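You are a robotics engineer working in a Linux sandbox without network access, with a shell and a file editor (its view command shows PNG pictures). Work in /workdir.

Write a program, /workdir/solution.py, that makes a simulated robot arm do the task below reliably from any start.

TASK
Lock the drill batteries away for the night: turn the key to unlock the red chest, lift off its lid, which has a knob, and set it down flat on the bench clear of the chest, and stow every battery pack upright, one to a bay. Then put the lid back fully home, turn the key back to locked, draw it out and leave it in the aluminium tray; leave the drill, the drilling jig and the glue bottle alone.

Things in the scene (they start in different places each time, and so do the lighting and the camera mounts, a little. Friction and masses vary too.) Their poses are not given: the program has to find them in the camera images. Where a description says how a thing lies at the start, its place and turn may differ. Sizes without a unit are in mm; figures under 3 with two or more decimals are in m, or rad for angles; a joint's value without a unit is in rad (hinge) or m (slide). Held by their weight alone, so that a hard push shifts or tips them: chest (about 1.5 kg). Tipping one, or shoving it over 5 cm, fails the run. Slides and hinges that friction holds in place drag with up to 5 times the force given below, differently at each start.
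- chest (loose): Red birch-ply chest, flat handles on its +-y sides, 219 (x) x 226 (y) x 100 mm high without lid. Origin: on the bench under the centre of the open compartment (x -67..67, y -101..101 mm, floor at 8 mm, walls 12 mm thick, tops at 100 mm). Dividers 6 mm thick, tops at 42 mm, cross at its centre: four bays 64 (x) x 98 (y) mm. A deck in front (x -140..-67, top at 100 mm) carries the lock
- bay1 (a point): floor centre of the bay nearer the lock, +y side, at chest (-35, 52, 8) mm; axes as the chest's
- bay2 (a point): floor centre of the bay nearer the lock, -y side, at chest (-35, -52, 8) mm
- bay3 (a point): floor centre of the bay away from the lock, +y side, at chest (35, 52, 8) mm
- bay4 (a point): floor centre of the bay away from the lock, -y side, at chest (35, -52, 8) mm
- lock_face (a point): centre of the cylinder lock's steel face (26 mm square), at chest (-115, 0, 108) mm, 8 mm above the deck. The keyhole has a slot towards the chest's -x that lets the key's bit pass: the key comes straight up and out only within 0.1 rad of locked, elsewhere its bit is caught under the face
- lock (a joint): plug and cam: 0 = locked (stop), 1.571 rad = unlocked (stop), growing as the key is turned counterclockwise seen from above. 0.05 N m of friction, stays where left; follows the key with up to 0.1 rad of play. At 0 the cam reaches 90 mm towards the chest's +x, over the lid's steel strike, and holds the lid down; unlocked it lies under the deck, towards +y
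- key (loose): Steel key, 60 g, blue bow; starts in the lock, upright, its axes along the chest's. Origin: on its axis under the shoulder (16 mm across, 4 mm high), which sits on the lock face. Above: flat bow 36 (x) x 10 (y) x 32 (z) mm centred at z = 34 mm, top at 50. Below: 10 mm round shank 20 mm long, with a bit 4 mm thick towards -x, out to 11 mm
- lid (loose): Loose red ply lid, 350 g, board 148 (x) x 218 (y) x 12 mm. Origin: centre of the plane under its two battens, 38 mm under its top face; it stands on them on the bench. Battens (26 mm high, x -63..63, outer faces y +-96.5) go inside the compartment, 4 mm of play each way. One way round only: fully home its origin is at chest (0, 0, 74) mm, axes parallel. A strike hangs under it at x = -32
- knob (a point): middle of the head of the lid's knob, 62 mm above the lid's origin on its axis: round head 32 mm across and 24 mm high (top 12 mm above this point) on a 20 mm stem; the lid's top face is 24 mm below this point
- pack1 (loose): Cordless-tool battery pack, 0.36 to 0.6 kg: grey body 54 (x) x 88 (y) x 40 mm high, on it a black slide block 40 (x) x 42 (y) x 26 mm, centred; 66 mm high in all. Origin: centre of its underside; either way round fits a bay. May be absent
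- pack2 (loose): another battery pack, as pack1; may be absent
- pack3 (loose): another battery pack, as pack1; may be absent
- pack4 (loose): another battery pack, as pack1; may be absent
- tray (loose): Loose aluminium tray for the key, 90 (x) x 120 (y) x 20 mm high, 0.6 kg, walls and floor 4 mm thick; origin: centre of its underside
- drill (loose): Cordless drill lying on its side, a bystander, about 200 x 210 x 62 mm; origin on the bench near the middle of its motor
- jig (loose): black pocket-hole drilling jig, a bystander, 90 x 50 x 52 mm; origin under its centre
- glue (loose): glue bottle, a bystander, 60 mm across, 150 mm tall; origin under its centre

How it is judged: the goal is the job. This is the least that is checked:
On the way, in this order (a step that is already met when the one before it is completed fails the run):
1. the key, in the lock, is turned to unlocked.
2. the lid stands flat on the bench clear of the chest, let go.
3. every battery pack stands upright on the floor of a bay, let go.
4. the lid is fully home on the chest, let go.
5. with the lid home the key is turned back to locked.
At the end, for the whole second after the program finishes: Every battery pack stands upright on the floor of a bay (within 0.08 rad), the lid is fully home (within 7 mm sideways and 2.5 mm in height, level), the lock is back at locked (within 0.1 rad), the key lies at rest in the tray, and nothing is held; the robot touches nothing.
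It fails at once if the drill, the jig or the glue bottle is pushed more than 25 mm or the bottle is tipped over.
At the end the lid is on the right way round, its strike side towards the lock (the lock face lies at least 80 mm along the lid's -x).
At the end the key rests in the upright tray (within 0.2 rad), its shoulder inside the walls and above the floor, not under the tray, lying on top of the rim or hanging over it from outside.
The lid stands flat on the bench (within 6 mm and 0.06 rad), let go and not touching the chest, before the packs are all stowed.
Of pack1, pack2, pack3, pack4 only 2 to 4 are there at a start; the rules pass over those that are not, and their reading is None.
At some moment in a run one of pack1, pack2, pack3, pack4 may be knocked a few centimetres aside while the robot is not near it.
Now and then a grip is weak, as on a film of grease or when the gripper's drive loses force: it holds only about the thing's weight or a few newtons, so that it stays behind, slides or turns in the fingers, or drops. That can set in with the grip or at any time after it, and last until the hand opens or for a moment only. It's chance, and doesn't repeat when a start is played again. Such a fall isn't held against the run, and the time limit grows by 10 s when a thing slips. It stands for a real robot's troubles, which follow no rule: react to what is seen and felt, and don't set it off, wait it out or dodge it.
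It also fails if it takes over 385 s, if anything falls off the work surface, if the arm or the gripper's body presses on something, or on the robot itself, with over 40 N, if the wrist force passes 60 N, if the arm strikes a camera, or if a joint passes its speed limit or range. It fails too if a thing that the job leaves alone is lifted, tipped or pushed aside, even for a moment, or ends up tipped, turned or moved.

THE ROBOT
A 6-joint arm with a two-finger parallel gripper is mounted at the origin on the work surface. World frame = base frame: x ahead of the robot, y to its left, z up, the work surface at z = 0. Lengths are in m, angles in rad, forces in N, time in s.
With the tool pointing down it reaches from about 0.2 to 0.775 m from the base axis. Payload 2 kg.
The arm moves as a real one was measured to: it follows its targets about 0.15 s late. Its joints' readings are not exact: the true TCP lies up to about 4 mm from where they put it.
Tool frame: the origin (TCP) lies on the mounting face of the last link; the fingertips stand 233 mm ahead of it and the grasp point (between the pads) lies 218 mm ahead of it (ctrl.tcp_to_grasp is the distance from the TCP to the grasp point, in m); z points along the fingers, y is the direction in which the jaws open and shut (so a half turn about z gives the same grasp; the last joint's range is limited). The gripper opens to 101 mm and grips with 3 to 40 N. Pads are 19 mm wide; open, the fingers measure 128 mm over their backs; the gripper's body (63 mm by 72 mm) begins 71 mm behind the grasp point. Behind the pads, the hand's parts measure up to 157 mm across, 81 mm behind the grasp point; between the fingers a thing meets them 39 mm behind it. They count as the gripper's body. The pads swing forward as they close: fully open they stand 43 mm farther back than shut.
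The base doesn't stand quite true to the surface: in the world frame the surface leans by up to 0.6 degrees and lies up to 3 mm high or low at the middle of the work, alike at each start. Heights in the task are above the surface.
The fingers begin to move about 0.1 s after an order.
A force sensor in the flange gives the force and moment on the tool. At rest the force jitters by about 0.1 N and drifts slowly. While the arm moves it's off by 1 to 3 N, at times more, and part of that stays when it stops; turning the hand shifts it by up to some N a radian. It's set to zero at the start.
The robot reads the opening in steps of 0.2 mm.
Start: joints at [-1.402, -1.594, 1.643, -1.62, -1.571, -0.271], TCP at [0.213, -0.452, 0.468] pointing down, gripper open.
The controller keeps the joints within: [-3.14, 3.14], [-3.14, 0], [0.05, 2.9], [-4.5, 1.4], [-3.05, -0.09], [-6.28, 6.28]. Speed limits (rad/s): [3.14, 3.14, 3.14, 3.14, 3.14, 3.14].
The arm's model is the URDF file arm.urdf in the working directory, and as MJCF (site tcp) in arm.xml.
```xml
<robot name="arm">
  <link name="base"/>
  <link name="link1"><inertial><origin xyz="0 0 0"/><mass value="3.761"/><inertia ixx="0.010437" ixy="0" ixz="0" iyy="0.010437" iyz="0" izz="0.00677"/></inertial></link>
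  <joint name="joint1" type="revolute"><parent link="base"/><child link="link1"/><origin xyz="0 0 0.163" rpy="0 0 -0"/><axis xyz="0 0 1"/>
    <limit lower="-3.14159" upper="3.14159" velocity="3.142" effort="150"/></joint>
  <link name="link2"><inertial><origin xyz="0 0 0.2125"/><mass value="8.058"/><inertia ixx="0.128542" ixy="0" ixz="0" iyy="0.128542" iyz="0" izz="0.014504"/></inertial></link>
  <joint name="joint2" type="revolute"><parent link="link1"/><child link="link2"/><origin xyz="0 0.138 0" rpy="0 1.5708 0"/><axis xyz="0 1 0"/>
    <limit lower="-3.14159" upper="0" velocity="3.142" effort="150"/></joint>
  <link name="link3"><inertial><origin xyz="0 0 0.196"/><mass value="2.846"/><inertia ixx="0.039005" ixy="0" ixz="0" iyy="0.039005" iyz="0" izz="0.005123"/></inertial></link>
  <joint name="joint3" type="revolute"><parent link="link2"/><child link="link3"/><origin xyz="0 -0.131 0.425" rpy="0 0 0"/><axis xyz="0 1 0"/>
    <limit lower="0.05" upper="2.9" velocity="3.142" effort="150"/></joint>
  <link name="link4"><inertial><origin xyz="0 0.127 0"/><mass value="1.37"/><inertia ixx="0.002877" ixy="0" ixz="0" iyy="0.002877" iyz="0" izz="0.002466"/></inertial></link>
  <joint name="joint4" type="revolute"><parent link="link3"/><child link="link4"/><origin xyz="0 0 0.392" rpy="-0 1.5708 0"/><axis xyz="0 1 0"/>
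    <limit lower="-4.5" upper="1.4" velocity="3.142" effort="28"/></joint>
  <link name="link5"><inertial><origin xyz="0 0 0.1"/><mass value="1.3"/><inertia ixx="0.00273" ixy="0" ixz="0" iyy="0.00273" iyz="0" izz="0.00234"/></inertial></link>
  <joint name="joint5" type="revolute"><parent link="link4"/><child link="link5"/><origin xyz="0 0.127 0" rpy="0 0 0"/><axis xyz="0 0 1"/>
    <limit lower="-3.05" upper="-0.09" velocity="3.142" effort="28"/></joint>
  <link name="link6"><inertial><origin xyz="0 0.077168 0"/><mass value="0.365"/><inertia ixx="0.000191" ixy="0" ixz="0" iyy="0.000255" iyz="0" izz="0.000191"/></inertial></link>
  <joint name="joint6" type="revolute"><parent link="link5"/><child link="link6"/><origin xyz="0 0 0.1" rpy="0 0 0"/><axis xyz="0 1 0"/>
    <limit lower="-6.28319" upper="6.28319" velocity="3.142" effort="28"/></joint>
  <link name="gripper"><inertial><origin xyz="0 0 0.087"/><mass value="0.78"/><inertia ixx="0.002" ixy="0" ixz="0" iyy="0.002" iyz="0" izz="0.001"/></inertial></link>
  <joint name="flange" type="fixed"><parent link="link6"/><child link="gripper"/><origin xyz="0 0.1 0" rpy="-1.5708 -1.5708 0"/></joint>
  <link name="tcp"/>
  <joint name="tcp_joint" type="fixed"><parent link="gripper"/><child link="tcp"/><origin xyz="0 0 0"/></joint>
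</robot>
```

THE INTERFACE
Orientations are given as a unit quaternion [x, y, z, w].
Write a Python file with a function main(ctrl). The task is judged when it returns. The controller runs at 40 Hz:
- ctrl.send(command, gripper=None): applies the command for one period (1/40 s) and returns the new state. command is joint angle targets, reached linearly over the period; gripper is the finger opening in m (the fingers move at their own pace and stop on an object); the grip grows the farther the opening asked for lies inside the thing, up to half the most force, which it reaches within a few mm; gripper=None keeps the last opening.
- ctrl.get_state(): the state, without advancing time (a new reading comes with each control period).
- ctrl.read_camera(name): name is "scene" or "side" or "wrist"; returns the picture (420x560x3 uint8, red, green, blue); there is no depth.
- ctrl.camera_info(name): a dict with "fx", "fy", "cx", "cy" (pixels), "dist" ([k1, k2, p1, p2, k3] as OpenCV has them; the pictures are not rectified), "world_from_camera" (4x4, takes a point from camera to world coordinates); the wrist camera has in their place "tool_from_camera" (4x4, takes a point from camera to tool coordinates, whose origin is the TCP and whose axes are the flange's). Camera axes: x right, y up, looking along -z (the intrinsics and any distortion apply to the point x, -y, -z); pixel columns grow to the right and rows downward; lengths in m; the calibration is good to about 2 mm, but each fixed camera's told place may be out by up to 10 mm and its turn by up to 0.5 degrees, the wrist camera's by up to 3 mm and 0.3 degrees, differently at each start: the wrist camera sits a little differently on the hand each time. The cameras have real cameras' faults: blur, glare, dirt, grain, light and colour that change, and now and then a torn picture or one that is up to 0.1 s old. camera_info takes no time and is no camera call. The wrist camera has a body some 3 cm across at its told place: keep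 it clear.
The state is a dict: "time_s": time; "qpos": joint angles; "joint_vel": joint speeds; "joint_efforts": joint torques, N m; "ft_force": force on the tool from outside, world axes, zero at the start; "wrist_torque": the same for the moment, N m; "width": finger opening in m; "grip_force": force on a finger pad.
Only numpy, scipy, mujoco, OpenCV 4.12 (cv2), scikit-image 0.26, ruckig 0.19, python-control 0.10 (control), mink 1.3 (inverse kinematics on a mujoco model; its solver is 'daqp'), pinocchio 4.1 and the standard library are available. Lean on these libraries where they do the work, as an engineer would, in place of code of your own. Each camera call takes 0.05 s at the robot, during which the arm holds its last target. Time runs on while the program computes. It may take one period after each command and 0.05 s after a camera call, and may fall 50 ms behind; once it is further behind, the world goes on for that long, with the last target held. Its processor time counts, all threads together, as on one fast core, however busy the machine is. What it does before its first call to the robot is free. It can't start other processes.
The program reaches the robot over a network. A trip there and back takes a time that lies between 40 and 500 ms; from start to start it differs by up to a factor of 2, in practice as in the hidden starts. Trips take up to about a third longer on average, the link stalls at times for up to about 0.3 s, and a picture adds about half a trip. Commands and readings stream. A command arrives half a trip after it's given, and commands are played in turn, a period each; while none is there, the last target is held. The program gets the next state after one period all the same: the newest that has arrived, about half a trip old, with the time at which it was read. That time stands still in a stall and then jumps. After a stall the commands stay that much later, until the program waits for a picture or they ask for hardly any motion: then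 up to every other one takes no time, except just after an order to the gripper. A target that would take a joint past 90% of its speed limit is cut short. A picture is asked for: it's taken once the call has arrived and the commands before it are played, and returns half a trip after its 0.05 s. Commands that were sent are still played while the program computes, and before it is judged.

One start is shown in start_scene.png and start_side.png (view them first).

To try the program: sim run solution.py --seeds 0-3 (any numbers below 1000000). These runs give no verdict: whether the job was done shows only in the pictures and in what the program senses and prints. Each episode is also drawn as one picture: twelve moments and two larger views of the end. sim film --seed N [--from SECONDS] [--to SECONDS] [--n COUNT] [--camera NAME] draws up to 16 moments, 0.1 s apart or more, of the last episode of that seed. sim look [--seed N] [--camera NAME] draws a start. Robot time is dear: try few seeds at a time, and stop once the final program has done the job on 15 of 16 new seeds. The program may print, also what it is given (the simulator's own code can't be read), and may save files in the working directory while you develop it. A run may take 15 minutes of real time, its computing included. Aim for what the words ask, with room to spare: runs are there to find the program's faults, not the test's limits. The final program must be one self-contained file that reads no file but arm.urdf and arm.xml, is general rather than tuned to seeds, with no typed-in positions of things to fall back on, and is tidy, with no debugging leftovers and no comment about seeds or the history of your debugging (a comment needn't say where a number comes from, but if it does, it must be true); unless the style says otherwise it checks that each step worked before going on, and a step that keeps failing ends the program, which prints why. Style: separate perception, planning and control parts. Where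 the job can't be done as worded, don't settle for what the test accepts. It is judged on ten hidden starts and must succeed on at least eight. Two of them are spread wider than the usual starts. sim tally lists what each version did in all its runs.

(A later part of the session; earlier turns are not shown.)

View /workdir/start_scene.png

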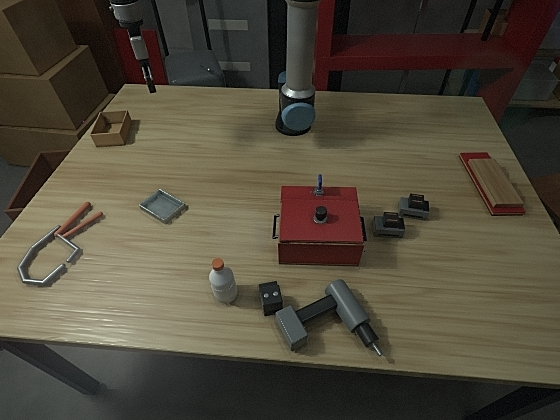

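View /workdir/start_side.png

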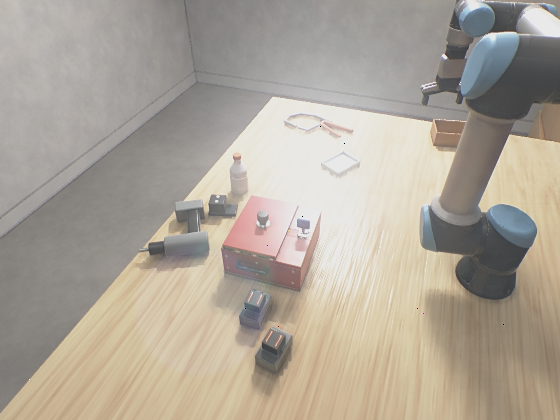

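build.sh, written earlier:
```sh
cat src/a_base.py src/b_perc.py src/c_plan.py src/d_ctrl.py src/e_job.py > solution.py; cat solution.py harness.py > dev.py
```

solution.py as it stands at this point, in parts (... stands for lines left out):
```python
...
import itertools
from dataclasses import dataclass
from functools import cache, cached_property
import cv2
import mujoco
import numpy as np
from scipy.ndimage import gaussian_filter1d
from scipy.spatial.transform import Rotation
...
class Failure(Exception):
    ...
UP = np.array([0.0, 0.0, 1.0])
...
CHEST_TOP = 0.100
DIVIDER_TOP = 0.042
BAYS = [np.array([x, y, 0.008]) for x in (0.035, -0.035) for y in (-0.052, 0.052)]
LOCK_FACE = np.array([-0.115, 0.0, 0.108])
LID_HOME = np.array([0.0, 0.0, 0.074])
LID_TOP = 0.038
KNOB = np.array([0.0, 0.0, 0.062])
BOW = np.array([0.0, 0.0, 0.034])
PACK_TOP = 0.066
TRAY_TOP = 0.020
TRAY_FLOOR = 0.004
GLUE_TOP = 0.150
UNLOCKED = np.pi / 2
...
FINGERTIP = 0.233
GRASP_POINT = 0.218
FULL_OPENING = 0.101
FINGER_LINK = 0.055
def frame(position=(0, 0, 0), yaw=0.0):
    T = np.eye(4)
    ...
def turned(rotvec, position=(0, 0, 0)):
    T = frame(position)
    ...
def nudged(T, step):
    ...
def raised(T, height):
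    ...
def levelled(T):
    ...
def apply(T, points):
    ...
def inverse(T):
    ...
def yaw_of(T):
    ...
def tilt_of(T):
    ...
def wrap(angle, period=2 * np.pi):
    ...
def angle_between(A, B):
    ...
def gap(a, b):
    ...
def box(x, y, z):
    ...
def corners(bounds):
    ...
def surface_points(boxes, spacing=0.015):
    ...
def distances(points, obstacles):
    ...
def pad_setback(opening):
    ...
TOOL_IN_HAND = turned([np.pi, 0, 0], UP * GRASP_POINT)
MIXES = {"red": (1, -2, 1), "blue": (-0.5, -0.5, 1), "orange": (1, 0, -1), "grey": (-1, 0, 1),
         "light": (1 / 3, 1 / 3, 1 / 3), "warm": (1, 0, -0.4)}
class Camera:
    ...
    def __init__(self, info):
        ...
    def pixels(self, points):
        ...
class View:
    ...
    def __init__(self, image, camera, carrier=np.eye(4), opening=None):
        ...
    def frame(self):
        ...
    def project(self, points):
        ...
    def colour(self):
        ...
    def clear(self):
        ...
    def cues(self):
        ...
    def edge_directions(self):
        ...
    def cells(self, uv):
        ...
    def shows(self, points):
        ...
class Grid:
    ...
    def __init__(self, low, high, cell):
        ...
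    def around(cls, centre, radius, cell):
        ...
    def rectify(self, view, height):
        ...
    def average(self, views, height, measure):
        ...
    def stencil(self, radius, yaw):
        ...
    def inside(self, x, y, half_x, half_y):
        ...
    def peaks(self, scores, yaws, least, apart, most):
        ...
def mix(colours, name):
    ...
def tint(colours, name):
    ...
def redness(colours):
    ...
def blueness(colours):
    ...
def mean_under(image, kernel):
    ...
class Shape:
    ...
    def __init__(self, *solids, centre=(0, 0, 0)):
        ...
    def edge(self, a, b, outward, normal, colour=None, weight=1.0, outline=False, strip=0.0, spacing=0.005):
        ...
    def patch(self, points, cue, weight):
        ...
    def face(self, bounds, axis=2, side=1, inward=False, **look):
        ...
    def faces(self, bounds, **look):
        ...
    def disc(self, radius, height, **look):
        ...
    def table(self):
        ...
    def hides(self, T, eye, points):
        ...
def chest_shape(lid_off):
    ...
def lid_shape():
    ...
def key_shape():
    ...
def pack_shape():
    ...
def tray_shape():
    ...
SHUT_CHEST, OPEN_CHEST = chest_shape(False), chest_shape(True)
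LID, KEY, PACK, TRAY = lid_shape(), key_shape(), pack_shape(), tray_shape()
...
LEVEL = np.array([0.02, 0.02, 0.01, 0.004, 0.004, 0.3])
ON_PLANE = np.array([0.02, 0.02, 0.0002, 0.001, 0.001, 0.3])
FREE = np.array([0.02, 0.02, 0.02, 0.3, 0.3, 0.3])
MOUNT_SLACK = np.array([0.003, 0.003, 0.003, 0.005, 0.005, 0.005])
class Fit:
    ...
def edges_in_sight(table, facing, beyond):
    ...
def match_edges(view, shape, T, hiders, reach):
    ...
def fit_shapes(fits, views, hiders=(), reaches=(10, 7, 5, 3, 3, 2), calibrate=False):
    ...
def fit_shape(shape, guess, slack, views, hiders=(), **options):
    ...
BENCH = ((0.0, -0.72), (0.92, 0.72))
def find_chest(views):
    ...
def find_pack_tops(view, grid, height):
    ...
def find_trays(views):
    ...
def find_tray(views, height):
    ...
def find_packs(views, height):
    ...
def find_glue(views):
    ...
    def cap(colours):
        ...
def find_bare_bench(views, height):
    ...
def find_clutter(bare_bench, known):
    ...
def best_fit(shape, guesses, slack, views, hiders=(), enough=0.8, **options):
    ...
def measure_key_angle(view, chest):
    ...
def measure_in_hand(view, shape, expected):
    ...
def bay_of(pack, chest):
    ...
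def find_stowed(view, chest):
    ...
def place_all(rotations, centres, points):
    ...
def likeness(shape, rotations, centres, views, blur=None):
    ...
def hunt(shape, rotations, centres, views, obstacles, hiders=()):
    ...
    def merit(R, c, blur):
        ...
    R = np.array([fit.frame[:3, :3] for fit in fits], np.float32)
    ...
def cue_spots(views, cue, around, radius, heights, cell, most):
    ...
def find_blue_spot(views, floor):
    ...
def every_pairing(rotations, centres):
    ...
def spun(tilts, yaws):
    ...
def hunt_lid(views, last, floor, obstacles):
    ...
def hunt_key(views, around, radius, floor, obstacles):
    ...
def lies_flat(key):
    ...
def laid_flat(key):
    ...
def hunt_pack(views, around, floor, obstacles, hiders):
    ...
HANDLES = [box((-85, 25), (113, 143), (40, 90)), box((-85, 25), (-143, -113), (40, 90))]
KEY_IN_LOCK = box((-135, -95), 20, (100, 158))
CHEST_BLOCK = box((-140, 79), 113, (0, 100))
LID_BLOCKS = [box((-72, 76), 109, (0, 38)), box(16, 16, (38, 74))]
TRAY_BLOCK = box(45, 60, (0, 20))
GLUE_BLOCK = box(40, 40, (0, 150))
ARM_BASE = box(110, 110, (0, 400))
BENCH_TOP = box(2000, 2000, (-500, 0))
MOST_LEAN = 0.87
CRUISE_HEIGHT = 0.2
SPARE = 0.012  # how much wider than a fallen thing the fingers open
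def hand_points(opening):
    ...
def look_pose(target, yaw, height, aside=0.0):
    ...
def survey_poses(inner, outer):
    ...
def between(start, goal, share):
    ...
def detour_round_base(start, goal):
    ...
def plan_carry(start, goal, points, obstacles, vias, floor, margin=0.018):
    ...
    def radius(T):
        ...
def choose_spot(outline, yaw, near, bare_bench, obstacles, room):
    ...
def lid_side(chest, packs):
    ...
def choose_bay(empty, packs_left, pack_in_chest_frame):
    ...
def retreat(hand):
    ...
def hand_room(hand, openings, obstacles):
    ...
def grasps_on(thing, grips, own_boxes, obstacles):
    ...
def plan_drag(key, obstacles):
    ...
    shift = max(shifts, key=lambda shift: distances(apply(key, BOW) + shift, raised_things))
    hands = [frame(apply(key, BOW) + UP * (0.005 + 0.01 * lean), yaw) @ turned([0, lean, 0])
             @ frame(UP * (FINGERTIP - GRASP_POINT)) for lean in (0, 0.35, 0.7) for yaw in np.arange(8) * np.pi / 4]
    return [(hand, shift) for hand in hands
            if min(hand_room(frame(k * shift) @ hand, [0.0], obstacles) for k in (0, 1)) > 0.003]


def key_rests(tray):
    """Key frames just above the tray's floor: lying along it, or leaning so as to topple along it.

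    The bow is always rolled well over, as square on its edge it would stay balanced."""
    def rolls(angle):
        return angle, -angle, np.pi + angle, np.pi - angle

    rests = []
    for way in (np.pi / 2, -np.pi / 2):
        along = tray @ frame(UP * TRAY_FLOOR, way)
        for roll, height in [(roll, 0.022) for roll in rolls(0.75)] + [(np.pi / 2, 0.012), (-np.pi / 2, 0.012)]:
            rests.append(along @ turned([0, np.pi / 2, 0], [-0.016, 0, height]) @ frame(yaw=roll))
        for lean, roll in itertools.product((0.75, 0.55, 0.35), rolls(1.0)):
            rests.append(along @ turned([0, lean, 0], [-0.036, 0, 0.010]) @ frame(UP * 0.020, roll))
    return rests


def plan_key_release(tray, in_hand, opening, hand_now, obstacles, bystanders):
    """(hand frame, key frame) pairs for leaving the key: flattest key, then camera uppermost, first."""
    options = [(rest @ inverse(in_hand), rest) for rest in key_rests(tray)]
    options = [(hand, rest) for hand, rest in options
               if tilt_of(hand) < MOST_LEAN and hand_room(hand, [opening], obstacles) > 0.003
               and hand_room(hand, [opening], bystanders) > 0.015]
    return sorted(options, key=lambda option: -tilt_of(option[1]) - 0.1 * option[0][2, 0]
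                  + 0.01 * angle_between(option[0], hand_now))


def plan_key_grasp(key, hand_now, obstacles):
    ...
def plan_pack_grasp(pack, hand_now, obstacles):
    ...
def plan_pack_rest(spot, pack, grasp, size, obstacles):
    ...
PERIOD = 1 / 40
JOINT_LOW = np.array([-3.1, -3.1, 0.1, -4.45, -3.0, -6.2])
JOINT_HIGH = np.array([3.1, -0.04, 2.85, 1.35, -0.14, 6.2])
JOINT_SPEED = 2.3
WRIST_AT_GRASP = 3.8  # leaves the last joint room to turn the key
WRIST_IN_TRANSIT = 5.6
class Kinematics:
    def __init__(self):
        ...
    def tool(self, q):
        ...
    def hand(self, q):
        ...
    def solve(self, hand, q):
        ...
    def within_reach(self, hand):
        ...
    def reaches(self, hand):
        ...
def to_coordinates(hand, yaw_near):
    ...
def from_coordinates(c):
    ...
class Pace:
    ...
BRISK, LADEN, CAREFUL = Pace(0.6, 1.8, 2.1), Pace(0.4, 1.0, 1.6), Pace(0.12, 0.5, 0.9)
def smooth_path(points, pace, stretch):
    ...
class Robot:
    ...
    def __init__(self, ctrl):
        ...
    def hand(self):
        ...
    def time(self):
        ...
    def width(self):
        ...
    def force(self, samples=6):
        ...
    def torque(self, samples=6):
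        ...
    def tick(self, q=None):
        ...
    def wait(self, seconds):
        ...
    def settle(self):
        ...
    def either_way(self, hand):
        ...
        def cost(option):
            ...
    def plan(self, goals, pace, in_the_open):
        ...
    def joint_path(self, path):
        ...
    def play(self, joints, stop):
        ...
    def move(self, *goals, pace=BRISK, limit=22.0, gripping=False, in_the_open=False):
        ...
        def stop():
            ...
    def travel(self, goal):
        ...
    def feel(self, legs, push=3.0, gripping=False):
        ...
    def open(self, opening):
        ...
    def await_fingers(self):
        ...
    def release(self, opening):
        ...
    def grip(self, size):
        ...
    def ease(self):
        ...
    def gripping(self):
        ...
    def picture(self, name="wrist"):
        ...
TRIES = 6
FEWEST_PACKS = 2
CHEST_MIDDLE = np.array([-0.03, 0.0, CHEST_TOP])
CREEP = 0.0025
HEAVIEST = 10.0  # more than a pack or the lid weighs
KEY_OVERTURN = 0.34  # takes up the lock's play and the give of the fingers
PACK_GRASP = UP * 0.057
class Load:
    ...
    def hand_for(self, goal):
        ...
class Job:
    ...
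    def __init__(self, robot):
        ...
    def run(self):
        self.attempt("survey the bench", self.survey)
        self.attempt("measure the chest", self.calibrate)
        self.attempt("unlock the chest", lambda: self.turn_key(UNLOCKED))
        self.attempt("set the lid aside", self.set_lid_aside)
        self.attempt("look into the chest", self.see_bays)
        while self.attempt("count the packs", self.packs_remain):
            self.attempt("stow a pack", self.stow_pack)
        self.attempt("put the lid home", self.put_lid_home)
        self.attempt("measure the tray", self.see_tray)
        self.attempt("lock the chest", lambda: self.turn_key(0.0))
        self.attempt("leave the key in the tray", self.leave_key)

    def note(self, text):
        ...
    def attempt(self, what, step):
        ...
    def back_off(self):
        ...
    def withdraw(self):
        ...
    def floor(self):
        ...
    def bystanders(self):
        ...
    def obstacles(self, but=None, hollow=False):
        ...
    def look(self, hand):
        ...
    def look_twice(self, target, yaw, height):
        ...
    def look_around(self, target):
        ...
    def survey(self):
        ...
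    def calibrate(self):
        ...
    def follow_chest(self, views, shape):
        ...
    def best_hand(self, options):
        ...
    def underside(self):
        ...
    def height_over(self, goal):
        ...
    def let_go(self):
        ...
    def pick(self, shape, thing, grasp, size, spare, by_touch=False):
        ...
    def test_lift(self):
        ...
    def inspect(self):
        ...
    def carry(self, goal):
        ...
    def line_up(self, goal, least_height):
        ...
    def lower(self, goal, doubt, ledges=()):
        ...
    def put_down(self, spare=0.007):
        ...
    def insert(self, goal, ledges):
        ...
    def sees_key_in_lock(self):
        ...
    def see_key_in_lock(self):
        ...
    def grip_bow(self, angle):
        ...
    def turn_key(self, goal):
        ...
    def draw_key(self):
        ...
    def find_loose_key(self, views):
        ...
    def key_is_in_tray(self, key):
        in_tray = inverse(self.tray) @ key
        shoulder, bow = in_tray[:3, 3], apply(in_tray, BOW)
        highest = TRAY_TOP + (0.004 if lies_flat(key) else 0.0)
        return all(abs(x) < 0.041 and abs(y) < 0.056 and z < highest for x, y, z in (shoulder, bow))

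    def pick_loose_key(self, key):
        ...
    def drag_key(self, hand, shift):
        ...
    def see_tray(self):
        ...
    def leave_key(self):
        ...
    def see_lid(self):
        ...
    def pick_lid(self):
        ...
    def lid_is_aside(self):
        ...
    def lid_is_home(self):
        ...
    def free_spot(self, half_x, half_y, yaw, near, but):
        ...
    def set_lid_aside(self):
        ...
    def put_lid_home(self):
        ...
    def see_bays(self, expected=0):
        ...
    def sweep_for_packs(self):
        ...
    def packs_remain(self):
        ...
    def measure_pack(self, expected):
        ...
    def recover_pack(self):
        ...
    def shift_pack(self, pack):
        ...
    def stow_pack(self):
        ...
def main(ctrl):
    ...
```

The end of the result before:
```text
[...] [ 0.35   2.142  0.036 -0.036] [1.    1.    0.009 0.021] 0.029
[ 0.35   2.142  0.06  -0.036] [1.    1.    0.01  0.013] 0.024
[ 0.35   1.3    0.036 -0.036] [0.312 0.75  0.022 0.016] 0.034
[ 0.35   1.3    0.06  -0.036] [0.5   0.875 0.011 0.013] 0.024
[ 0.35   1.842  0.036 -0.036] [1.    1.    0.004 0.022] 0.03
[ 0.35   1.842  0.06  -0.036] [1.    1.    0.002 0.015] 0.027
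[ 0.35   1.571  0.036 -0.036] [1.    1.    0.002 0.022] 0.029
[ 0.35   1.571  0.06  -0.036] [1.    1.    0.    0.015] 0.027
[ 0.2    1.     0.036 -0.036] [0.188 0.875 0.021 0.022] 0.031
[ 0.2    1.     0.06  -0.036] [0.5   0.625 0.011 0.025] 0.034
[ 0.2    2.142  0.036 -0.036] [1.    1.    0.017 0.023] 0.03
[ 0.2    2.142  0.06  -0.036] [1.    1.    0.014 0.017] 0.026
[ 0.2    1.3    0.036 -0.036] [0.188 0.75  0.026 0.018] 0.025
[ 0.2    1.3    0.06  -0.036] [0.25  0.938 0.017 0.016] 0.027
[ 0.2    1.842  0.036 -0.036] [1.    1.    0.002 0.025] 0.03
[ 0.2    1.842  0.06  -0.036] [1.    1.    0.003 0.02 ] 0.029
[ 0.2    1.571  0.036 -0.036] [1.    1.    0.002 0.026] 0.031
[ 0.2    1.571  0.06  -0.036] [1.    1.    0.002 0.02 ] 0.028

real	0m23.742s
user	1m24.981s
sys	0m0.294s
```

```bash
cd /workdir && cat > e1.py <<'E'
from ed import Ed
Ed('c_plan.py').sub('''    The bow is always rolled well over, as square on its edge it would stay balanced."""
    def rolls(angle):
        return angle, -angle, np.pi + angle, np.pi - angle

    rests = []
    for way in (np.pi / 2, -np.pi / 2):
        along = tray @ frame(UP * TRAY_FLOOR, way)
        for roll, height in [(roll, 0.022) for roll in rolls(0.75)] + [(np.pi / 2, 0.012), (-np.pi / 2, 0.012)]:
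            rests.append(along @ turned([0, np.pi / 2, 0], [-0.016, 0, height]) @ frame(yaw=roll))
        for lean, roll in itertools.product((0.75, 0.55, 0.35), rolls(1.0)):
            rests.append(along @ turned([0, lean, 0], [-0.036, 0, 0.010]) @ frame(UP * 0.020, roll))
    return rests
''','''    The bow is rolled face down, or nearly so, as on its edge it would stay balanced."""
    rests = []
    for way, side in itertools.product((np.pi / 2, -np.pi / 2), (1, -1)):
        along = tray @ frame(UP * TRAY_FLOOR, way)
        for roll, height in ((np.pi / 2, 0.012), (0.75, 0.022), (np.pi - 0.75, 0.022)):
            rests.append(along @ turned([0, np.pi / 2, 0], [-0.016, 0, height]) @ frame(yaw=side * roll))
        for lean, roll in itertools.product((0.65, 0.45, 0.25), (np.pi / 2, 2.1)):
            rests.append(along @ turned([0, lean, 0], [-0.036, 0, 0.010]) @ frame(UP * 0.020, side * roll))
    return rests
''').sub('''    """(hand frame, key frame) pairs for leaving the key: flattest key, then camera uppermost, first."""''','''    """(hand frame, key frame) pairs for leaving the key, those with its bow nearest to level first."""''').sub('''key=lambda option: -tilt_of(option[1]) - 0.1 * option[0][2, 0]
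                  + 0.01 * angle_between(option[0], hand_now))''','''key=lambda option: -abs(option[1][2, 1]) + 0.02 * angle_between(option[0], hand_now))''')
Ed('e_job.py').sub('''        highest = TRAY_TOP + (0.004 if lies_flat(key) else 0.0)
        return all(abs(x) < 0.041 and abs(y) < 0.056 and z < highest for x, y, z in (shoulder, bow))''','''        return (all(abs(x) < 0.041 and abs(y) < 0.056 for x, y, _ in (shoulder, bow))
                and shoulder[2] < TRAY_TOP + 0.002 and bow[2] < TRAY_TOP + 0.006)''')
E
cat ed.py; python3 e1.py && sh build.sh && grep -n "def key_rests" -A28 solution.py
for s in 1004 1005 1006 1007; do sim run solution.py --seeds $s > f_$s.log 2>&1 & done; wait; for s in 1004 1005 1006 1007; do echo "=== $s"; grep -v "count the packs" f_$s.log; done
```

```text
class Ed:
    def __init__(s,f): s.f='/workdir/src/'+f; s.t=open(s.f).read()
    def sub(s,a,b):
        assert a in s.t, a
        s.t=s.t.replace(a,b); s.save(); return s
    def cut(s,a,b,new):
        i=s.t.index(a); j=s.t.index(b,i); s.t=s.t[:i]+new+s.t[j:]; s.save(); return s
    def save(s): open(s.f,'w').write(s.t)
1062:def key_rests(tray):
1063-    """Key frames just above the tray's floor: lying along it, or leaning so as to topple along it.
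1064-
1065-    The bow is rolled face down, or nearly so, as on its edge it would stay balanced."""
1066-    rests = []
1067-    for way, side in itertools.product((np.pi / 2, -np.pi / 2), (1, -1)):
1068-        along = tray @ frame(UP * TRAY_FLOOR, way)
1069-        for roll, height in ((np.pi / 2, 0.012), (0.75, 0.022), (np.pi - 0.75, 0.022)):
1070-            rests.append(along @ turned([0, np.pi / 2, 0], [-0.016, 0, height]) @ frame(yaw=side * roll))
1071-        for lean, roll in itertools.product((0.65, 0.45, 0.25), (np.pi / 2, 2.1)):
1072-            rests.append(along @ turned([0, lean, 0], [-0.036, 0, 0.010]) @ frame(UP * 0.020, side * roll))
1073-    return rests
1074-
1075-
1076-def plan_key_release(tray, in_hand, opening, hand_now, obstacles, bystanders):
1077-    """(hand frame, key frame) pairs for leaving the key, those with its bow nearest to level first."""
1078-    options = [(rest @ inverse(in_hand), rest) for rest in key_rests(tray)]
1079-    options = [(hand, rest) for hand, rest in options
1080-               if tilt_of(hand) < MOST_LEAN and hand_room(hand, [opening], obstacles) > 0.003
1081-               and hand_room(hand, [opening], bystanders) > 0.015]
1082-    return sorted(options, key=lambda option: -abs(option[1][2, 1]) + 0.02 * angle_between(option[0], hand_now))
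1083-
1084-
1085-def plan_key_grasp(key, hand_now, obstacles):
1086-    """(hand frame, size) pairs for a loose key, the most upright hand first."""
1087-    options = grasps_on(key, [(BOW, 0, 0.036), (BOW, 1, 0.010)], KEY.solids, obstacles)
1088-    return sorted(options, key=lambda option: tilt_of(option[0]) + 0.02 * angle_between(option[0], hand_now))
1089-
1090-
=== 1004
seed 1004: ran (262.17 s, 9.68 s of it while the program computed)
  peaks (forces smoothed over 0.04 s; joint_speed as a share of its limit): {'wrist_N': 20.59, 'joint_speed': 0.69}
  printed:
     17.2 s  done: survey the bench
     31.0 s  done: measure the chest
     44.2 s  done: unlock the chest
     69.4 s  done: set the lid aside
     71.7 s  done: look into the chest
     81.4 s  failed to stow a pack: it slid in the fingers
    111.8 s  done: stow a pack
    141.9 s  done: stow a pack
    168.3 s  done: stow a pack
    199.4 s  done: stow a pack
    222.0 s  done: put the lid home
    225.8 s  done: measure the tray
    239.1 s  done: lock the chest
    259.1 s  done: leave the key in the tray
seed 1004 drawn, picture: /workdir/pics/film_35_1004.png
1 run
=== 1005
seed 1005: ran (243.9 s, 12.64 s of it while the program computed)
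  peaks (forces smoothed over 0.04 s; joint_speed as a share of its limit): {'wrist_N': 15.41, 'joint_speed': 0.69}
  printed:
     16.9 s  done: survey the bench
     30.7 s  done: measure the chest
     42.9 s  failed to unlock the chest: no stop was felt (0.25 N m); the key stands at 1.26 rad
     52.5 s  done: unlock the chest
     77.1 s  done: set the lid aside
     79.5 s  done: look into the chest
    106.0 s  done: stow a pack
    131.2 s  done: stow a pack
    156.5 s  done: stow a pack
    193.5 s  done: put the lid home
    197.5 s  done: measure the tray
    211.0 s  done: lock the chest
    230.7 s  failed to leave the key in the tray: the key does not lie in the tray
    240.1 s  done: leave the key in the tray
seed 1005 drawn, picture: /workdir/pics/film_36_1005.png
1 run
=== 1006
seed 1006: ran (275.65 s, 13.77 s of it while the program computed)
  peaks (forces smoothed over 0.04 s; joint_speed as a share of its limit): {'wrist_N': 24.53, 'joint_speed': 0.7}
  printed:
     16.6 s  done: survey the bench
     30.3 s  done: measure the chest
     43.3 s  done: unlock the chest
     52.9 s  failed to set the lid aside: it slid in the fingers
     80.9 s  done: set the lid aside
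     83.5 s  done: look into the chest
    111.2 s  done: stow a pack
    145.1 s  done: stow a pack
    154.9 s  failed to stow a pack: it slid in the fingers
    187.4 s  done: stow a pack
    225.0 s  done: put the lid home
    228.7 s  done: measure the tray
    242.3 s  done: lock the chest
    261.2 s  failed to leave the key in the tray: the key does not lie in the tray
    271.7 s  done: leave the key in the tray
seed 1006 drawn, picture: /workdir/pics/film_37_1006.png
1 run
=== 1007
seed 1007: ran (307.46 s, 18.13 s of it while the program computed)
  peaks (forces smoothed over 0.04 s; joint_speed as a share of its limit): {'wrist_N': 14.16, 'joint_speed': 0.69}
  printed:
     17.6 s  done: survey the bench
     31.6 s  done: measure the chest
     45.0 s  done: unlock the chest
     70.8 s  done: set the lid aside
     73.1 s  done: look into the chest
    102.3 s  done: stow a pack
    135.2 s  done: stow a pack
    165.3 s  done: stow a pack
    204.0 s  done: put the lid home
    207.6 s  done: measure the tray
    221.4 s  done: lock the chest
    241.5 s  failed to leave the key in the tray: the key does not lie in the tray
    268.9 s  failed to leave the key in the tray: the key had to be drawn into the open first
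    293.9 s  failed to leave the key in the tray: the key had to be drawn into the open first
    303.4 s  done: leave the key in the tray
seed 1007 drawn, picture: /workdir/pics/film_38_1007.png
1 run
```

```bash
cd /workdir && sim film --seed 1007 --from 233 --to 303 --n 16 --camera wrist; sim film --seed 1005 --from 224 --to 232 --n 16 --camera wrist
```

View /workdir/pics/film_38_1007.png

View /workdir/pics/film_37_1006.png

View /workdir/pics/part_3_1007.png

View /workdir/pics/part_4_1005.png

```text
picture: /workdir/pics/part_3_1007.png
picture: /workdir/pics/part_4_1005.png
```

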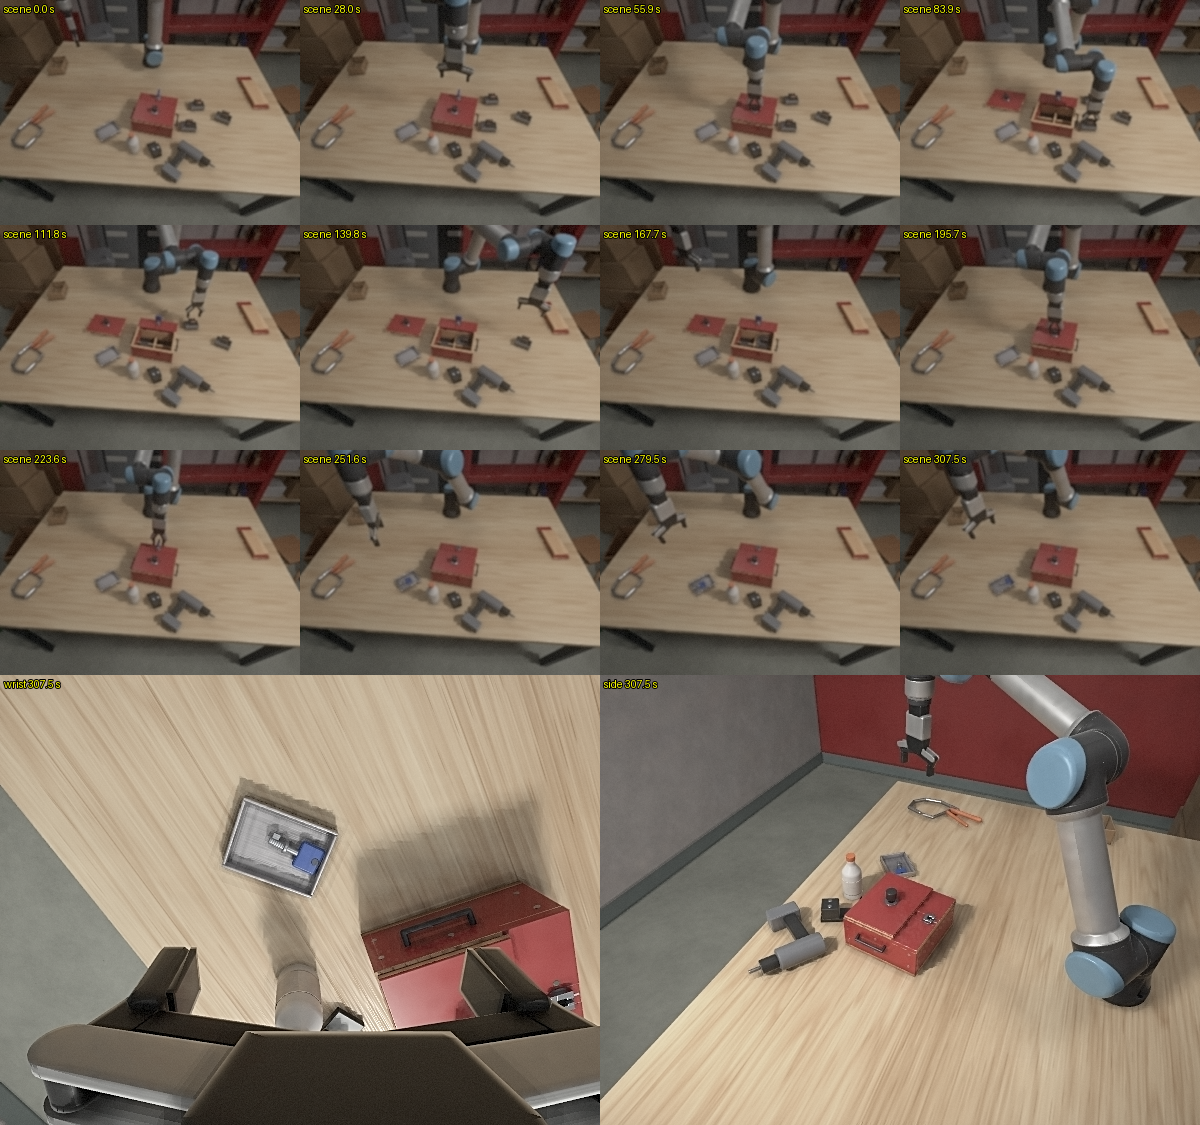

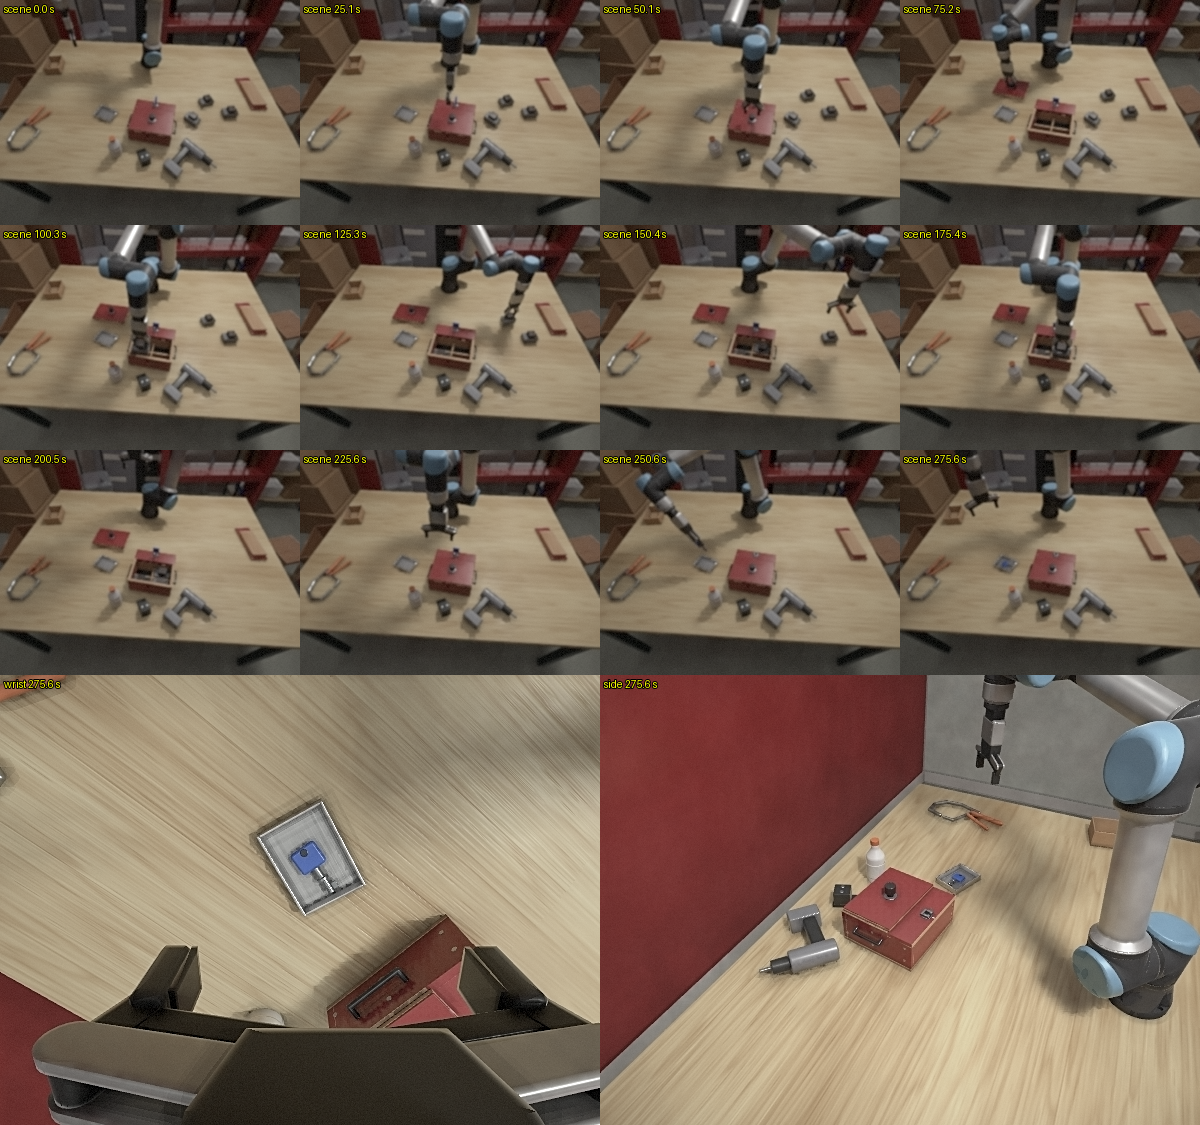

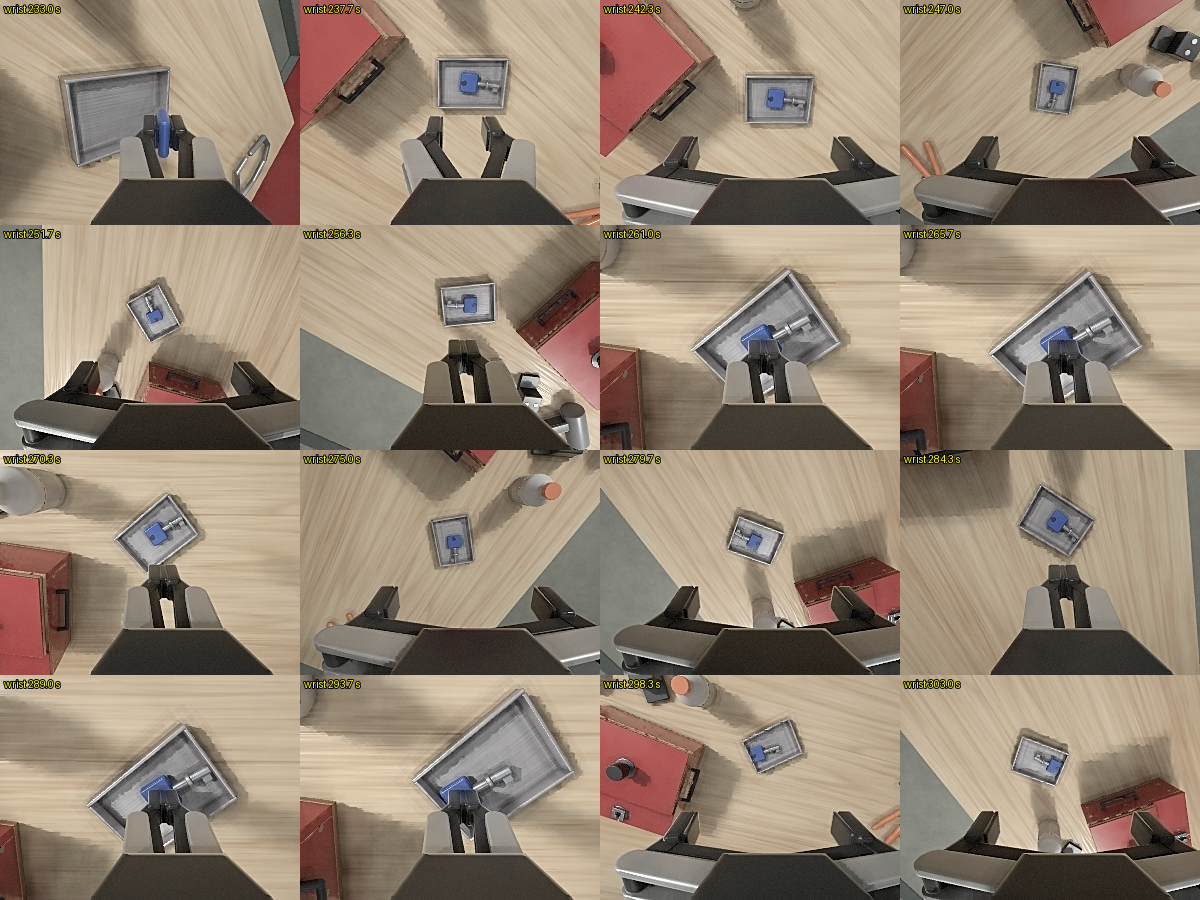

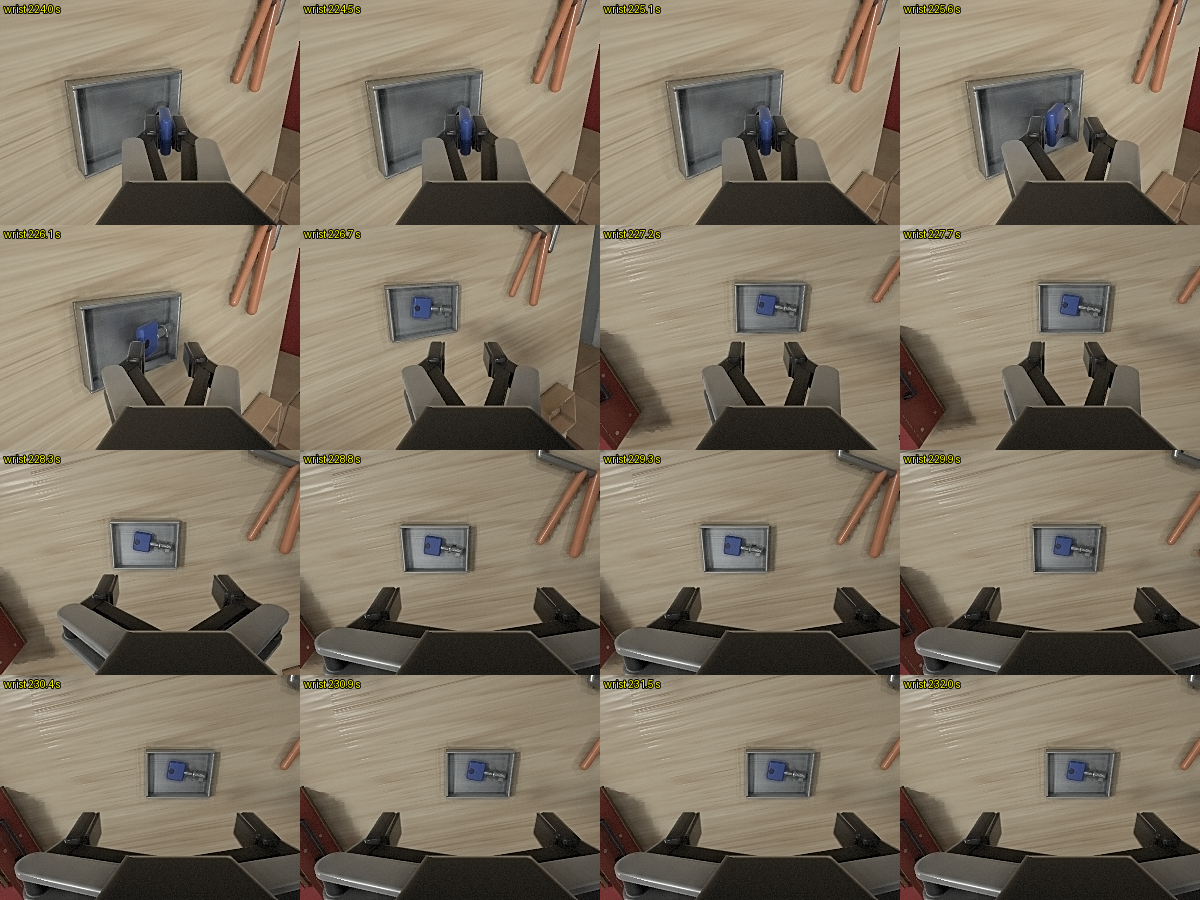

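```bash
cd /workdir && cat harness.py lib.py; ls -t data | head -30
```

```text


# ---------------- development harness
import pickle, traceback
_main = main
def main(ctrl):
    np.set_printoptions(precision=4, suppress=True, linewidth=160)
    log={'info':{n:ctrl.camera_info(n) for n in ('scene','side','wrist')},'shots':[],'tr':[],'know':[]}
    pic,tick,init=Robot.picture,Robot.tick,Job.__init__; J=[]
    def i2(self,r): init(self,r); J.append(self)
    def p2(self,name='wrist'):
        v=pic(self,name); log['shots'].append((round(self.time,1),name,v.image,v.carrier,v.opening)); log['mount']=self.cameras['wrist'].mount
        log['know'].append({k:(x.copy() if hasattr(x,'copy') else x) for k,x in vars(J[0]).items() if k not in('robot','bare_bench','load')}); return v
    def t2(self,q=None):
        tick(self,q); s=self.state; log['tr'].append([s['time_s'],*self.forces[-1],*self.torques[-1],s['width'],s['grip_force'],*s['qpos'],*self.q,self.opening])
    Robot.picture,Robot.tick,Job.__init__=p2,t2,i2
    if 'inject' in globals(): inject()
    try: _main(ctrl)
    except Exception: traceback.print_exc(file=__import__('sys').stdout)
    finally:
        name='data/j_%d.pkl'%int(log['info']['scene']['world_from_camera'][0,3]*1e6); log['tr']=np.array(log['tr'])
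        pickle.dump(log,open(name,'wb')); print(name)

def make_inject(plan):
    """plan: {(kind, nth carry): (share of the carry, extra opening)}"""
    def inject():
        carry,play,tick=Job.carry,Robot.play,Robot.tick; n={}; S={'arm':None,'left':None,'hold':0}
        def c2(self,goal):
            k={id(LID):'lid',id(PACK):'pack',id(KEY):'key'}[id(self.load.shape)]; n[k]=n.get(k,0)+1; S['arm']=plan.get((k,n[k])); return carry(self,goal)
        def p2(self,joints,stop):
            if S['arm']:
                share,S['extra']=S['arm']; S['arm']=None
                if share>1: S['left']=int(len(joints)+(share-1)*40)
                else:
                    P=np.array([self.kinematics.hand(q)[:2,3] for q in joints]); d=np.r_[0,np.cumsum(np.linalg.norm(np.diff(P,axis=0),axis=1))]; S['left']=max(1,int(np.argmax(d>=share*d[-1]))-2)
            return play(self,joints,stop)
        def t2(self,q=None):
            if S['left'] is not None:
                S['left']-=1
                if S['left']<=0: S['left']=None; S['hold']=16; S['w']=self.width+S['extra']; print('INJECT',round(self.time,1))
            if S['hold']>0:
                S['hold']-=1; o=self.opening; self.opening=S['w']; tick(self,q); self.opening=o
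            else: tick(self,q)
        Job.carry,Robot.play,Robot.tick=c2,p2,t2
    return inject
import pickle,glob,sys,time,os
exec(open('/workdir/src/a_base.py').read()+open('/workdir/src/b_perc.py').read())
from show import mont
np.set_printoptions(precision=4,suppress=True,linewidth=160)
def draw(view,fits,hiders=(),S=2,crop=None):
    im=view.image.copy(); im[view.clear==0]=im[view.clear==0]//2+np.array([0,60,0],np.uint8)
    im=cv2.resize(im,None,fx=S,fy=S,interpolation=cv2.INTER_CUBIC)
    for f in fits:
        m=match_edges(view,f.shape,f.frame,[(g.shape,g.frame) for g in fits if g is not f]+list(hiders),3)
        if m is None: continue
        uv=view.project(m[0])[0]
        for p,o,t in zip(uv,m[2],m[4]):
            cv2.circle(im,tuple(((p+.5)*S*16-8).astype(int).tolist()),16,(0,255,0) if abs(o)<1.3 and t>.5 else (0,255,255) if t>.5 else (255,0,255),-1,cv2.LINE_AA,4)
    return im
def ps(T): return np.r_[T[:3,3]*1000,yaw_of(T),tilt_of(T)].round(3)
def load(f):
    r=pickle.load(open(f,'rb')); cams={n:Camera(i) for n,i in r['info'].items()}; S={}
    for tag,n,im,c,o in r['shots']: S.setdefault(tag,[]).append(View(im,cams[n],c,o))
    return r,cams,S
def resid(fit,views,hiders=()):
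    # per straight edge: mean offset outward in mm, per view
    out={}
    for iv,v in enumerate(views):
        m=match_edges(v,fit.shape,fit.frame,hiders,5)
        if m is None: continue
        P=apply(inverse(fit.frame),m[0]); tb=fit.shape.table
        for p,pw,o,t in zip(P,m[0],m[2],m[4]):
            row=tb[np.argmin(np.linalg.norm(tb[:,:3]-p,axis=1))]; n=row[6:9]
            if abs(n).max()<.999: continue
            k=(tuple(n.round().astype(int).tolist()),round(float(n@p*1000),1),round(p[2]*1000))
            if t>.5: out.setdefault(k,{}).setdefault(iv,[]).append(o*apply(inverse(v.frame),pw)[2]/431*1000)
    for k,d in out.items(): print('     ',k,{i:round(float(np.median(x)),2) for i,x in d.items()})
def loadj(f):
    r=pickle.load(open(f,'rb')); cams={n:Camera(i) for n,i in r['info'].items()}; cams['wrist'].mount=r['mount']
    return r,[View(im,cams[n],c,o) for t,n,im,c,o in r['shots']],[s[0] for s in r['shots']]
j_1204170.pkl
j_1184054.pkl
j_1192016.pkl
j_1205408.pkl
j_1176642.pkl
j_1202431.pkl
j_1188327.pkl
r_1216535.pkl
r_1173712.pkl
s_1216535.pkl
s_1215098.pkl
s_1173712.pkl
s_1188327.pkl
s_1192016.pkl
s_1202431.pkl
p0_wrist2.png
p0_wrist.png
p0_side.png
p0_scene.png
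```

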